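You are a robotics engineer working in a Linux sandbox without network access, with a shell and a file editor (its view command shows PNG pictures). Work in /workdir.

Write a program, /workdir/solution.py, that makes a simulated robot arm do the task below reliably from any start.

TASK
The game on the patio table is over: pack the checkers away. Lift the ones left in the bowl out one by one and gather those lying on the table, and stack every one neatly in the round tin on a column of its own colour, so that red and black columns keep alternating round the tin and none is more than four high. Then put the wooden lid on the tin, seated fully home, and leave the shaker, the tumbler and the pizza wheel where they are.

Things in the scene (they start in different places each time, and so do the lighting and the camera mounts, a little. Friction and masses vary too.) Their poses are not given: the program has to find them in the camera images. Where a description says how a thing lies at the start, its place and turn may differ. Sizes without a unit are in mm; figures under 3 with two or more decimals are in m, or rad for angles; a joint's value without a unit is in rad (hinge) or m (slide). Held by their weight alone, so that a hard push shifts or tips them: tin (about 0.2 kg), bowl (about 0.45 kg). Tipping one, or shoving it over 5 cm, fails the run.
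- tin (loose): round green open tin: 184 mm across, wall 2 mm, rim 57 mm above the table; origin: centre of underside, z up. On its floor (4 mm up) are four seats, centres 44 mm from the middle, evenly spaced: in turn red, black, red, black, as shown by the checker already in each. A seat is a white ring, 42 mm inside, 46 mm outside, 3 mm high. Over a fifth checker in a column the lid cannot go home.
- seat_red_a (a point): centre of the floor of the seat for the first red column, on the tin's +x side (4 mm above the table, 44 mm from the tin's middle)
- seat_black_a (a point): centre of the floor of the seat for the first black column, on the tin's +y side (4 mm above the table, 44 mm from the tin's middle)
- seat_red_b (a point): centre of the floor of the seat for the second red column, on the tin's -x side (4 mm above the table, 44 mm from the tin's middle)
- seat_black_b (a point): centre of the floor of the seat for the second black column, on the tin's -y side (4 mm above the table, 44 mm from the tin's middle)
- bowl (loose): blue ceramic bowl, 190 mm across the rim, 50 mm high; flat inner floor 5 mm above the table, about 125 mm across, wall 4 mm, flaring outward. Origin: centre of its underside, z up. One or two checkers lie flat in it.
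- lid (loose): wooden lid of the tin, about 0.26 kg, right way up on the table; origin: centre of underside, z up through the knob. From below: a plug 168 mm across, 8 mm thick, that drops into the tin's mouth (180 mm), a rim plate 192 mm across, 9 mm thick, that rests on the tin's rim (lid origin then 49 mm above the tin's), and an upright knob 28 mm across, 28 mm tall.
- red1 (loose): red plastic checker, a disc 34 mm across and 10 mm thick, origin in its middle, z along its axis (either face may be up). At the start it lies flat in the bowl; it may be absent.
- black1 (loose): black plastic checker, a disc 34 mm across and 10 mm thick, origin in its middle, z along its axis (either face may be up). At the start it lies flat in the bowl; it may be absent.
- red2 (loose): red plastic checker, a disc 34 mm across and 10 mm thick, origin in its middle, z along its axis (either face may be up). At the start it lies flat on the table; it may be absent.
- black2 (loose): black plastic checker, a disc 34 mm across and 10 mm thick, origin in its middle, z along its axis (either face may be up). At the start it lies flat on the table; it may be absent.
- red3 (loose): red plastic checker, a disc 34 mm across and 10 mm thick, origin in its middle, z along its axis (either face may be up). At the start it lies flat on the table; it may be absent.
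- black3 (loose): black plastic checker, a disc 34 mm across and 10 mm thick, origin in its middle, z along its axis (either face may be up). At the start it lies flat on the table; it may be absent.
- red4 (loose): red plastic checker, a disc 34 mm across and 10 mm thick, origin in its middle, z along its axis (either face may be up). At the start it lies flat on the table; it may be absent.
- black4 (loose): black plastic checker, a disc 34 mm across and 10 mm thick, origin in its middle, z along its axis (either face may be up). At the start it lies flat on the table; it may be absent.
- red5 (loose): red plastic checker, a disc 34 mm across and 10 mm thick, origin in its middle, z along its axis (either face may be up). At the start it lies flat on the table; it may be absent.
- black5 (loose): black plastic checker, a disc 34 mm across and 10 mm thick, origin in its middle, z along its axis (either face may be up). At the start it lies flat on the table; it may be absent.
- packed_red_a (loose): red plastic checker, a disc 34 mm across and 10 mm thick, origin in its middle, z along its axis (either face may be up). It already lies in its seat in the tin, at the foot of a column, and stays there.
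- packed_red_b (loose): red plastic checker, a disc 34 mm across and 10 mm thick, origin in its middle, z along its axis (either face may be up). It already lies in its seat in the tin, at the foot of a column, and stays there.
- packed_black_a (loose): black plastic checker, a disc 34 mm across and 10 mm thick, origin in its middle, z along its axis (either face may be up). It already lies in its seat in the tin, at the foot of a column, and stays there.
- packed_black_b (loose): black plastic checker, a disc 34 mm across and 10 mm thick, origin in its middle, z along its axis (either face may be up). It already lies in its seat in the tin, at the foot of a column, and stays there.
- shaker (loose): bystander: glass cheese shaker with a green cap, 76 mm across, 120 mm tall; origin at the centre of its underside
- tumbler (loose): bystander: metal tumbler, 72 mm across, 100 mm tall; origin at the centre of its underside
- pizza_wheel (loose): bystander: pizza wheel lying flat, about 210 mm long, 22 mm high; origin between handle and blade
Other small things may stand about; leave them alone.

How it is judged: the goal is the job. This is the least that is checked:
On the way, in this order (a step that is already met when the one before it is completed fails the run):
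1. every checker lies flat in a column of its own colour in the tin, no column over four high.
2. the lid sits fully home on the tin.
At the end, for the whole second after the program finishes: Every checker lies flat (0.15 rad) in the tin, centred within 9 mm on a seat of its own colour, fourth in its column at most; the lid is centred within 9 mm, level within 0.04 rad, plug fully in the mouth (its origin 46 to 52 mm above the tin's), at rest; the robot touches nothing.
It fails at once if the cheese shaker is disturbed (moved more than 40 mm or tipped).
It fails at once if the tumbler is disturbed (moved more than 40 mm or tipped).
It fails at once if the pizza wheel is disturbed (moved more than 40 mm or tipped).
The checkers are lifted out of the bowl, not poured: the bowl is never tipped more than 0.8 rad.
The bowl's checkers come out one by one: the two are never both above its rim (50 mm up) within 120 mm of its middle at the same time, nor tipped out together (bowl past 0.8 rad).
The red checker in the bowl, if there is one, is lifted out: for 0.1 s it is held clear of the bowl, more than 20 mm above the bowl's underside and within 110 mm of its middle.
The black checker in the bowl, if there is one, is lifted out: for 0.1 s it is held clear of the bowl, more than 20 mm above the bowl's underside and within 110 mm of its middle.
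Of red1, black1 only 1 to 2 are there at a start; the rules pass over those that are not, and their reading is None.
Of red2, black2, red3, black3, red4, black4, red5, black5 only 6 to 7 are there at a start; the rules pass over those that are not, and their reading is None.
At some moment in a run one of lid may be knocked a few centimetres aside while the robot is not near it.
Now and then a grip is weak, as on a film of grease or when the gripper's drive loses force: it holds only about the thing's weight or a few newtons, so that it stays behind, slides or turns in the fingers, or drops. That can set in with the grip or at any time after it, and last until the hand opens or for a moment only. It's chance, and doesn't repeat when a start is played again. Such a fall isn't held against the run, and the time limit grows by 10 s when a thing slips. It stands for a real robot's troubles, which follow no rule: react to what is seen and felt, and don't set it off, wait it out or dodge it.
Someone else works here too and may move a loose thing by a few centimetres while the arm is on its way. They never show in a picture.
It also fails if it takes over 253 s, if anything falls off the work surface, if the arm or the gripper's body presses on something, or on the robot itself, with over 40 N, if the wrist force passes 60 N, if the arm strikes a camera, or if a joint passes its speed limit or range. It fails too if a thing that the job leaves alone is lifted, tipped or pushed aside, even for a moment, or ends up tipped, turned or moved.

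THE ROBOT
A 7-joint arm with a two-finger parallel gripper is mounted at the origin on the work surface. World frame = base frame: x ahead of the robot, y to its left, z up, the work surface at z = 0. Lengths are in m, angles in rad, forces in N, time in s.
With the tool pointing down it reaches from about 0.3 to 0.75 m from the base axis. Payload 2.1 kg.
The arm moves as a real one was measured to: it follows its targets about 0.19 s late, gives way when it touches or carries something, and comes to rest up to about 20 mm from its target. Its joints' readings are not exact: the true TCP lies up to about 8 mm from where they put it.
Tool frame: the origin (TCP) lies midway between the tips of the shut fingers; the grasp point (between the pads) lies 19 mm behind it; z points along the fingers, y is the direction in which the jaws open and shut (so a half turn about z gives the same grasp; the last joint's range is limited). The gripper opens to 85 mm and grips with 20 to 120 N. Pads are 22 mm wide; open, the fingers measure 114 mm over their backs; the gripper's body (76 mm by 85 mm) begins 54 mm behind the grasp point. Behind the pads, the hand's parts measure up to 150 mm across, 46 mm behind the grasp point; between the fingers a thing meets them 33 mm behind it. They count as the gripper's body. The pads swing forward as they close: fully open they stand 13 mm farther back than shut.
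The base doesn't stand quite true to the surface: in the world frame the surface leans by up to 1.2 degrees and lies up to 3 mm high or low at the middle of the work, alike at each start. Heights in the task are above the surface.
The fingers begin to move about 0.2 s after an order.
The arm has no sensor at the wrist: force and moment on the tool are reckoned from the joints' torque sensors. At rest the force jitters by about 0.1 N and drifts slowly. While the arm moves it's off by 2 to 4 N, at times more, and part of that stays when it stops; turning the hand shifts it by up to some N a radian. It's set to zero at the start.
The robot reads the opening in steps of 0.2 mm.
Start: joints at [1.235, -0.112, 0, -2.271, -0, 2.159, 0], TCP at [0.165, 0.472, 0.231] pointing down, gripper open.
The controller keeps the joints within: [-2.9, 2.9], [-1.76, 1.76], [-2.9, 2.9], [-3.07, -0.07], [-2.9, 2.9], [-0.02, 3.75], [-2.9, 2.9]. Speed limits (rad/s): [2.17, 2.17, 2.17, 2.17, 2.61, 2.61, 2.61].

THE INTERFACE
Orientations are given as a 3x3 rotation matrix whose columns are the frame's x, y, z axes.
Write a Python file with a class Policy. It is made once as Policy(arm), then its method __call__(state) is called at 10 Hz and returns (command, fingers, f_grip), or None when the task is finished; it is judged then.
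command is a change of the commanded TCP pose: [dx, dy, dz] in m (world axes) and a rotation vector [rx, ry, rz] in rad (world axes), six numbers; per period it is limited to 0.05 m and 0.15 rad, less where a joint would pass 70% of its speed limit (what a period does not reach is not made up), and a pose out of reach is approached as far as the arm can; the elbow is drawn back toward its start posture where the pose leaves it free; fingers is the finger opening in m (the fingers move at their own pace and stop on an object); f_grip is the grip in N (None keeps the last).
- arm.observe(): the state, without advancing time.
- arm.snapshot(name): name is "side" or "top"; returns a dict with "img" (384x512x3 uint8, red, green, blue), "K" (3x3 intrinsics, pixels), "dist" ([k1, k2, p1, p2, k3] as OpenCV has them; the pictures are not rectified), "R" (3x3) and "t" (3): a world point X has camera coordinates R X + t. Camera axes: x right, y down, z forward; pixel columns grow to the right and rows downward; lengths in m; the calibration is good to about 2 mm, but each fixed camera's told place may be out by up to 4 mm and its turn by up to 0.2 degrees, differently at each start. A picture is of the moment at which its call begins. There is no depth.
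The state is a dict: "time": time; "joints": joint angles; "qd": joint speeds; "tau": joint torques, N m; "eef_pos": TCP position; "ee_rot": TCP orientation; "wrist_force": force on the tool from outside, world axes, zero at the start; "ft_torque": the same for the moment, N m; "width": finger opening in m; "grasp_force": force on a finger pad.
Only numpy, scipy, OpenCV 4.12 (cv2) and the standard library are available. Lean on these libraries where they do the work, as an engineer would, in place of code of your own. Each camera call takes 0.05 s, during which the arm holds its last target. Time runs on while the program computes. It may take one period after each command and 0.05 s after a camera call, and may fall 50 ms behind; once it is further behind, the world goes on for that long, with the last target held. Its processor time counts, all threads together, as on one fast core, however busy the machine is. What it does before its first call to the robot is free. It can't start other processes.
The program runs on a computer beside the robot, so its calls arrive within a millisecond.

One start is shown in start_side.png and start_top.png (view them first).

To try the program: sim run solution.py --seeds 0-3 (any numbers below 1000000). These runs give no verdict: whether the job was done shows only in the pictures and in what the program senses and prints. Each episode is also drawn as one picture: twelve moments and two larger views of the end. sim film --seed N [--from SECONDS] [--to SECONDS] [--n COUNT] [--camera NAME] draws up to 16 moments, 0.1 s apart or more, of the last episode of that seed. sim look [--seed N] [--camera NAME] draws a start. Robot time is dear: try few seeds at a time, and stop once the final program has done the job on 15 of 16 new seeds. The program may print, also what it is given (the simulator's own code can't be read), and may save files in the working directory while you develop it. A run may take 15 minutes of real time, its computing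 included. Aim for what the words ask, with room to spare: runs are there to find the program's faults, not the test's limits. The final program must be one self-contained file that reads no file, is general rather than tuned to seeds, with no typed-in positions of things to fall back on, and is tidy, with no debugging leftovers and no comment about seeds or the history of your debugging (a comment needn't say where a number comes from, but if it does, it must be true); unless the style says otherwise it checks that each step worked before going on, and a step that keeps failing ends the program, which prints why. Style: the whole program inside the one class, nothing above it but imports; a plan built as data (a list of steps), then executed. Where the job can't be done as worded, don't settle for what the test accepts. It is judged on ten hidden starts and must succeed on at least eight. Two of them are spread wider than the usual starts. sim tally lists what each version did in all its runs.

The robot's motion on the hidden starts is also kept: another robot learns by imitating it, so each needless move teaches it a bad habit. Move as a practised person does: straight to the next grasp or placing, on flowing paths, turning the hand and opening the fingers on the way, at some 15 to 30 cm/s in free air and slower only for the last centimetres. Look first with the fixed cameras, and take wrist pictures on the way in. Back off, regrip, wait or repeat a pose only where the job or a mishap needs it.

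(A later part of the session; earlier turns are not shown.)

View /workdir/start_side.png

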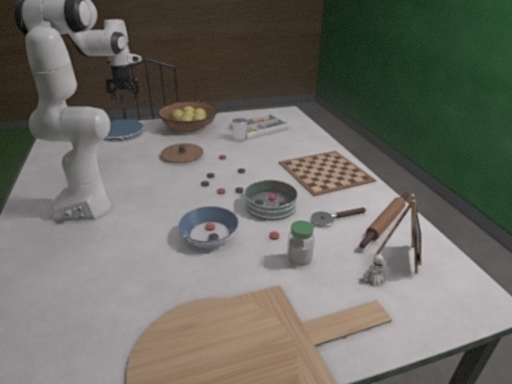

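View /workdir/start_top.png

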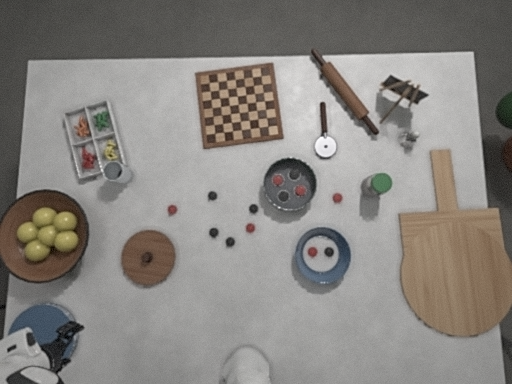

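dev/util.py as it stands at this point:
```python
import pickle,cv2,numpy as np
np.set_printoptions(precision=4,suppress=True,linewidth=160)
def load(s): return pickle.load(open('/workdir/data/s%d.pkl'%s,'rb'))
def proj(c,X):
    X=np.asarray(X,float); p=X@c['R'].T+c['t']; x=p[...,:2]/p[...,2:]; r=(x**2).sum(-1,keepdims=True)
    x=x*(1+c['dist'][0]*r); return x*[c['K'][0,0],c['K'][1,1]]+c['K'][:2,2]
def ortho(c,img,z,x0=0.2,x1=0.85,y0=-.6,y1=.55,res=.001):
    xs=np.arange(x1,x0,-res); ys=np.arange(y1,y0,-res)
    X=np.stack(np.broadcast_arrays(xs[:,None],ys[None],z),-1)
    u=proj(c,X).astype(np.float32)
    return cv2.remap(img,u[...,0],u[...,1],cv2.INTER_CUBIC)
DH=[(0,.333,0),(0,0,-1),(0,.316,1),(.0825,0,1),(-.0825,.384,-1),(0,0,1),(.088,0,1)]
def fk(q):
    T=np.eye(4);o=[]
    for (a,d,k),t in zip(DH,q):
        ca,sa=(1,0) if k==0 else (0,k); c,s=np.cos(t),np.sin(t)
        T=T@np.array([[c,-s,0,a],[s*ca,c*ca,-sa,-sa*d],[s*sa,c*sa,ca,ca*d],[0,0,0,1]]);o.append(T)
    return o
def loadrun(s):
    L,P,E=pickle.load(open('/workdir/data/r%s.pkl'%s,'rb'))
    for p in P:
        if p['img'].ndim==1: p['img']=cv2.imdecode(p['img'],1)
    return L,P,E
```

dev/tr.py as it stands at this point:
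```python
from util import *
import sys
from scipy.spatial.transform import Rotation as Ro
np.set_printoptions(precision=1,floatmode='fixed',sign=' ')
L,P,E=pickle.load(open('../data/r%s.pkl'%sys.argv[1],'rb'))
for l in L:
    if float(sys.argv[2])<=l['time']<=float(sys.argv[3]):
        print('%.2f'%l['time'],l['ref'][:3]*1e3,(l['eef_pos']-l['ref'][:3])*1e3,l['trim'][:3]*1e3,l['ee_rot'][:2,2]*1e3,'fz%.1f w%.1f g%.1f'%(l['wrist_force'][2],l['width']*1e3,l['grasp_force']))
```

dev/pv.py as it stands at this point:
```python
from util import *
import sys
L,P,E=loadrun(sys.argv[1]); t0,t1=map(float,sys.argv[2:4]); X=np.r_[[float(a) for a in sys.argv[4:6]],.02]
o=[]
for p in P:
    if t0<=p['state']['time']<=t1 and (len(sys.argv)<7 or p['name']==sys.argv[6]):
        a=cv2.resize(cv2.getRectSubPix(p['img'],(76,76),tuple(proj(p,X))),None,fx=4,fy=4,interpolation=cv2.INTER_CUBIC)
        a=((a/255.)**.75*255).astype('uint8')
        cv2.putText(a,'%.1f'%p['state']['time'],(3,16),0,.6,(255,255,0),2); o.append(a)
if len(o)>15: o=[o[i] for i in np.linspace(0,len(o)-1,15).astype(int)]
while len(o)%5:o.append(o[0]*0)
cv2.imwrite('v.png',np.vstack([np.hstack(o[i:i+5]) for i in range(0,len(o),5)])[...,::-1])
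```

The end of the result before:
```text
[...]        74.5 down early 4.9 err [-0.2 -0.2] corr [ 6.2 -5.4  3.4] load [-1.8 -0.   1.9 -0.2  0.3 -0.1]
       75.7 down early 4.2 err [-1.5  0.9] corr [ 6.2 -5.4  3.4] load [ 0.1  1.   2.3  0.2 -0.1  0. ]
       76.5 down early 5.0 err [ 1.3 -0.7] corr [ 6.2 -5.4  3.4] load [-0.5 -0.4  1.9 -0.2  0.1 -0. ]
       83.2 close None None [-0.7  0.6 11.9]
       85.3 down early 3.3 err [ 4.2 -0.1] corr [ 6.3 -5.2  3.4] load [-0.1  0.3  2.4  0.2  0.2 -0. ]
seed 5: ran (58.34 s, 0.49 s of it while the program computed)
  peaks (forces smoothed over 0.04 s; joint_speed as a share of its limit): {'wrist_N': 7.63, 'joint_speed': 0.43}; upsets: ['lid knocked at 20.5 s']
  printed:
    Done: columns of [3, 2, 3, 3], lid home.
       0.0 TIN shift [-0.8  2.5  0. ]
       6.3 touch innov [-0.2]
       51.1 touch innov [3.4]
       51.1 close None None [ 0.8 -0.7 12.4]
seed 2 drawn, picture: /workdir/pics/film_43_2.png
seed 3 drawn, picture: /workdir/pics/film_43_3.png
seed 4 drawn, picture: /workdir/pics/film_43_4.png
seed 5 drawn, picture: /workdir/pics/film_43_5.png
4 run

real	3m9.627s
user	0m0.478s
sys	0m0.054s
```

View /workdir/pics/film_43_4.png

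```bash
cd /workdir/dev; python3 -c "
from util import *
for r in(2,3,5,4):
  print(r);print('\n'.join([e[:130] for e in loadrun(r)[2] if ('down' in e or 'COLS' in e or 'None' in e or ' 21. ]' in e or 'held' in e and e.split()[-1]>'5')][-4 if r!=4 else 0:]))"; python3 tr.py 4 57.5 62.6|awk 'NR<14||NR>28'; python3 pv.py 4 61 89 .64 -.08
```

View /workdir/dev/v.png

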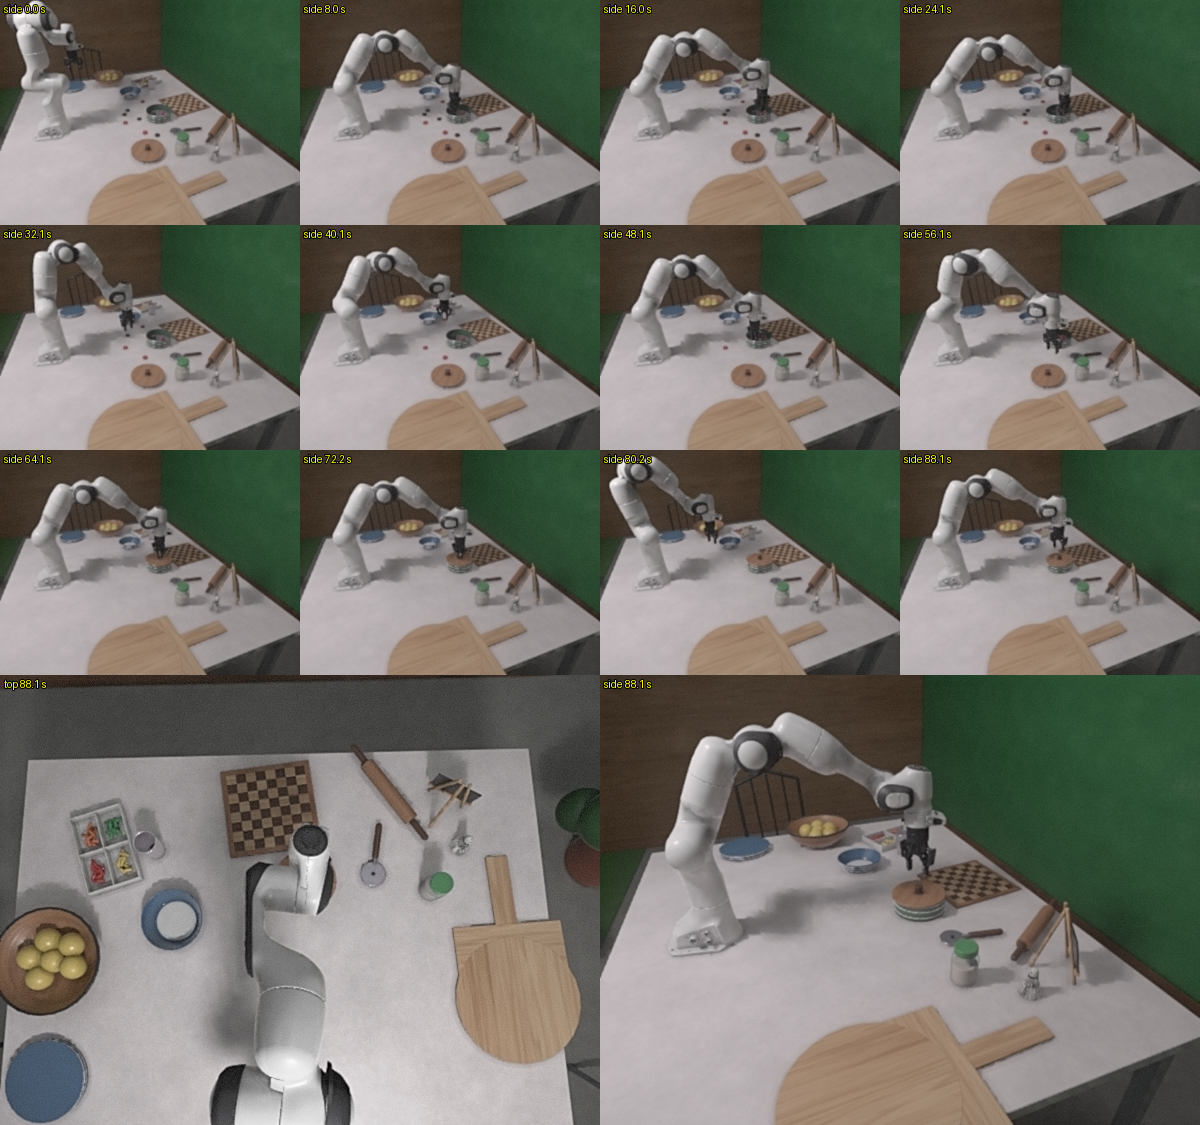

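```text
2
68.8 COLS r3[4.  2.4] b3*[-1.1 -2. ] r4[3.4 3.3] b3[-1.4 -0.8]
68.8 close None None [-1.   1.4 22.6]
69.4 held [-0.1  0.  20.8] 25.7 78.9
72.5 down early 0.7 err [-0.3 -0.9] corr [ 5.3 -3.7  3.4] load [-0.2  1.   2.2  0.   0.  -0.1]
3
56.6 COLS r4[3.9 1. ] b2[-0.2  0.5] r3[ 0.7 -1. ] b3*[0.2 0.5]
56.6 close None None [ 0.   0.4 11.9]
57.3 held [-0.8  0.  16.9] 25.8 79.2
60.8 down early 0.0 err [-1.1 -0.7] corr [ 6.  -1.9  3.5] load [-0.4  0.5  2.1  0.1 -0.   0. ]
5
51.1 COLS r3[-1.7 -0.1] b2[-0.5 -0.9] r3[-0.9  0.3] b3*[-0.3 -0.8]
51.1 close None None [ 0.8 -0.7 12.4]
51.7 held [-3.2 -0.  17.3] 25.8 78.8
55.5 down early 0.9 err [-1.1  0.5] corr [ 5.5 -3.9  3.1] load [-1.   0.5  1.9  0.   0.3  0. ]
4
0.0 COLS r1[-0.5 -0.2] b1[ 0.1 -0. ] r1[0.6 0.4] b1[ 0.1 -0.1]
8.6 down early -1.8 err [-1.7  1.6] corr [ 7.9 -4.6  4.1] load [-1.6 -0.8  4.2 -0.2  0.4 -0. ]
18.0 down early -5.1 err [ 0.2 -1.2] corr [ 6.2 -6.1  4.2] load [-0.9  0.   3.7 -0.   0.3  0. ]
20.7 COLS r1[0.1 0.1] b2*[-0.4 -0.1] r1[ 0.6 -0.6] b2*[-0.   0.3]
23.8 down early -0.1 err [-0.1  1.2] corr [ 6.4 -5.7  4.1] load [-0.8 -0.3  1.7  0.   0.3 -0. ]
27.0 COLS r1[-0.1  0.3] b2[-1.  -0.5] r1[ 0.5 -1.3] b3*[-1.  -0.1]
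30.2 down early -1.7 err [-0.4 -1.3] corr [ 7.  -4.7  4. ] load [-0.2  0.9  3.5  0.1  0.1  0.1]
33.0 COLS r1[-0.6  0.2] b3*[-1.5 -0.5] r1[ 0.5 -0.6] b3[-1.5  0.2]
36.1 down early -1.5 err [-0.4 -0.6] corr [ 7.  -4.9  4. ] load [0.5 0.8 2.2 0.1 0.  0.1]
39.0 COLS r1[-0.1 -0.1] b4*[-2.3 -0.3] r1[ 0.7 -0.6] b3[-1.1  0.2]
42.4 down early -1.5 err [0.1 1.1] corr [ 6.7 -5.3  4.2] load [-1.1 -0.1  3.9 -0.2  0.2 -0. ]
45.4 COLS r2*[-0.9 -0.2] b4[-2.6 -0.6] r1[ 0.4 -1.3] b3[-1.1  0.2]
48.4 down early -0.4 err [-0.1  0.8] corr [ 6.7 -5.1  3.8] load [-0.7  0.5  2.5  0.1  0.2 -0. ]
51.2 COLS r2[-1.2  2.2] b4[-2.1 -1.3] r2*[-0.7 -1.9] b3[-1.1  0.5]
54.3 down early -1.4 err [-0.2 -0.1] corr [ 6.5 -5.3  3.8] load [-0.7 -0.1  1.7  0.   0.2 -0. ]
54.6 pose [ 471.1 -395.3   21. ] yaw 0.50 lean 0.0 w 60 room 13.0
58.0 COLS r2[-0.7 -0. ] b4[-2.2 -0.7] r3*[-0.8 -0.2] b3[-1.4  0.2]
58.0 close None None [ 0.6  0.8 11.7]
58.6 held [-2.  -0.  16.9] 25.8 78.8
62.3 down early 5.7 err [-1.2 -1.5] corr [ 6.3 -5.5  3.3] load [-1.1  0.7  4.   0.3  0.3 -0. ]
63.2 down early 5.5 err [-0.1 -1.5] corr [ 6.2 -5.5  3.3] load [-0.9 -0.8  2.7 -0.3  0.  -0. ]
64.1 down early 5.9 err [-0.  -0.6] corr [ 6.2 -5.5  3.3] load [-0.5  0.   3.4  0.2  0.3  0.1]
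65.0 down early 5.9 err [0.2 0.2] corr [ 6.2 -5.5  3.4] load [-0.6  1.1  2.6  0.3  0.1 -0.2]
71.6 close None None [-0.4  0.5 11.9]
72.1 held [-0.4  0.  16.4] 25.8 78.4
73.7 down early 4.6 err [ 5.  -0.6] corr [ 6.3 -5.3  3.3] load [0.3 0.2 4.2 0.1 0.2 0. ]
74.5 down early 4.9 err [-0.2 -0.2] corr [ 6.2 -5.4  3.4] load [-1.8 -0.   1.9 -0.2  0.3 -0.1]
75.7 down early 4.2 err [-1.5  0.9] corr [ 6.2 -5.4  3.4] load [ 0.1  1.   2.3  0.2 -0.1  0. ]
76.5 down early 5.0 err [ 1.3 -0.7] corr [ 6.2 -5.4  3.4] load [-0.5 -0.4  1.9 -0.2  0.1 -0. ]
83.2 close None None [-0.7  0.6 11.9]
83.7 held [ 0.9  0.  14.8] 25.8 78.6
85.3 down early 3.3 err [ 4.2 -0.1] corr [ 6.3 -5.2  3.4] load [-0.1  0.3  2.4  0.2  0.2 -0. ]
57.51 [ 475.4 -402.8   16.3] [ 0.1  1.1  5.5] [ 7.6 -7.7 -1.1] [ 7.0 -8.1] fz0.0 w60.0 g0.0
57.61 [ 475.4 -402.8   14.5] [-0.1  0.9  5.5] [ 7.7 -7.6 -1.3] [ 7.6 -7.5] fz0.2 w60.0 g0.0
57.71 [ 475.4 -402.8   12.7] [-0.1  0.9  5.5] [ 7.7 -7.7 -1.4] [ 8.2 -6.9] fz0.9 w60.0 g0.0
57.81 [ 475.4 -402.8   10.9] [ 0.0  1.1  5.4] [ 7.6 -7.9 -1.6] [ 8.7 -6.3] fz1.7 w60.0 g0.0
57.91 [ 475.4 -402.8    9.1] [ 0.4  1.0  6.0] [ 7.2 -8.0 -1.9] [ 9.9 -6.7] fz2.9 w60.0 g0.7
58.01 [ 475.3 -402.8   23.5] [ 0.7  0.9 -8.5] [-2.3  0.0 -2.4] [10.6 -6.7] fz3.8 w60.0 g1.4
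58.21 [ 475.3 -402.8   23.5] [ 0.8  0.9 -8.5] [-0.1 -2.0 -4.1] [11.4 -6.2] fz4.9 w60.0 g2.0
58.31 [ 475.3 -402.8   23.5] [ 0.4  1.3 -8.2] [ 0.1 -2.3 -3.9] [ 7.7 -3.6] fz1.3 w60.0 g0.1
58.41 [ 475.3 -402.8   23.5] [ 1.9 -0.3 -6.0] [-1.9 -1.4 -2.8] [ 8.5 -6.3] fz2.3 w46.9 g1.6
58.51 [ 475.3 -402.8   23.5] [ 2.7 -0.5 -4.2] [-2.8 -1.3 -1.9] [ 8.4 -6.5] fz5.0 w31.8 g4.5
58.61 [ 475.3 -402.8   29.5] [ 2.5 -0.1 -9.3] [-3.5 -1.1 -0.8] [ 6.3 -6.6] fz0.1 w25.8 g78.8
58.71 [ 475.3 -402.8   41.5] [  2.3  -0.2 -21.3] [-3.6 -0.7 -0.1] [ 5.0 -7.7] fz0.1 w25.8 g78.7
58.81 [ 475.3 -402.8   59.5] [  1.9  -0.2 -39.2] [-4.1  0.0  0.6] [ 3.2 -7.7] fz-0.2 w25.8 g78.6
60.81 [665.7 -95.4 132.7] [-43.9 -51.7  13.1] [12.6 -4.6  0.8] [-10.6  -5.4] fz-1.9 w25.8 g78.7
60.96 [670.9 -87.1 116.2] [-30.9 -32.1  27.9] [11.8 -5.3 -0.3] [-7.0 -7.8] fz-2.0 w25.8 g78.7
61.06 [672.6 -84.2 102.7] [-21.2 -19.7  36.7] [10.7 -5.6 -0.3] [ -0.7 -11.8] fz-1.5 w25.8 g78.7
61.21 [673.1 -83.4  92.7] [-7.8 -3.6 29.5] [10.0 -5.5  0.1] [  9.4 -14.2] fz-1.3 w25.8 g78.7
61.31 [673.2 -83.3  85.5] [-4.5  1.3 22.5] [ 9.6 -5.8  0.4] [  7.8 -12.3] fz-2.1 w25.8 g78.7
61.46 [673.2 -83.3  80.3] [-3.4  1.8  9.3] [ 9.5 -5.8  0.8] [ 3.3 -8.9] fz-2.2 w25.8 g78.7
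61.56 [673.2 -83.2  76.5] [-3.2  0.1  5.6] [ 9.7 -5.5  1.5] [ 1.4 -8.7] fz-3.1 w25.8 g78.7
61.71 [673.2 -83.2  73.8] [-2.9 -1.6  2.1] [10.0 -4.7  2.1] [ 1.2 -9.6] fz-1.5 w25.8 g78.7
61.81 [673.2 -83.2  71.9] [-2.2 -1.6  2.3] [10.0 -4.4  2.8] [  2.5 -10.6] fz-1.4 w25.8 g78.6
61.96 [673.2 -83.2  70.1] [-1.3 -1.3  4.1] [ 9.6 -4.3  2.8] [  4.5 -13.2] fz-0.5 w25.8 g78.6
62.06 [673.2 -83.2  68.3] [-1.1 -1.3  5.9] [ 9.6 -4.2  2.6] [  4.9 -14.6] fz0.4 w25.8 g78.7
62.16 [673.2 -83.2  66.5] [-1.1 -1.3  7.6] [ 9.7 -4.0  2.0] [  4.7 -15.7] fz1.4 w25.8 g78.7
62.26 [674.0 -84.0  81.7] [-1.9 -0.6 -7.7] [-2.2 -2.6  2.3] [  4.6 -16.7] fz2.5 w25.8 g78.9
62.36 [676.7 -86.7  79.9] [-4.6  2.1 -5.9] [ 0.2 -3.7 -1.6] [  4.6 -17.6] fz3.2 w25.8 g79.0
62.46 [676.8 -86.7  76.3] [-5.7  2.0 -1.9] [ 7.2 -3.9 -0.4] [ -1.1 -17.6] fz-1.3 w25.8 g78.6
```

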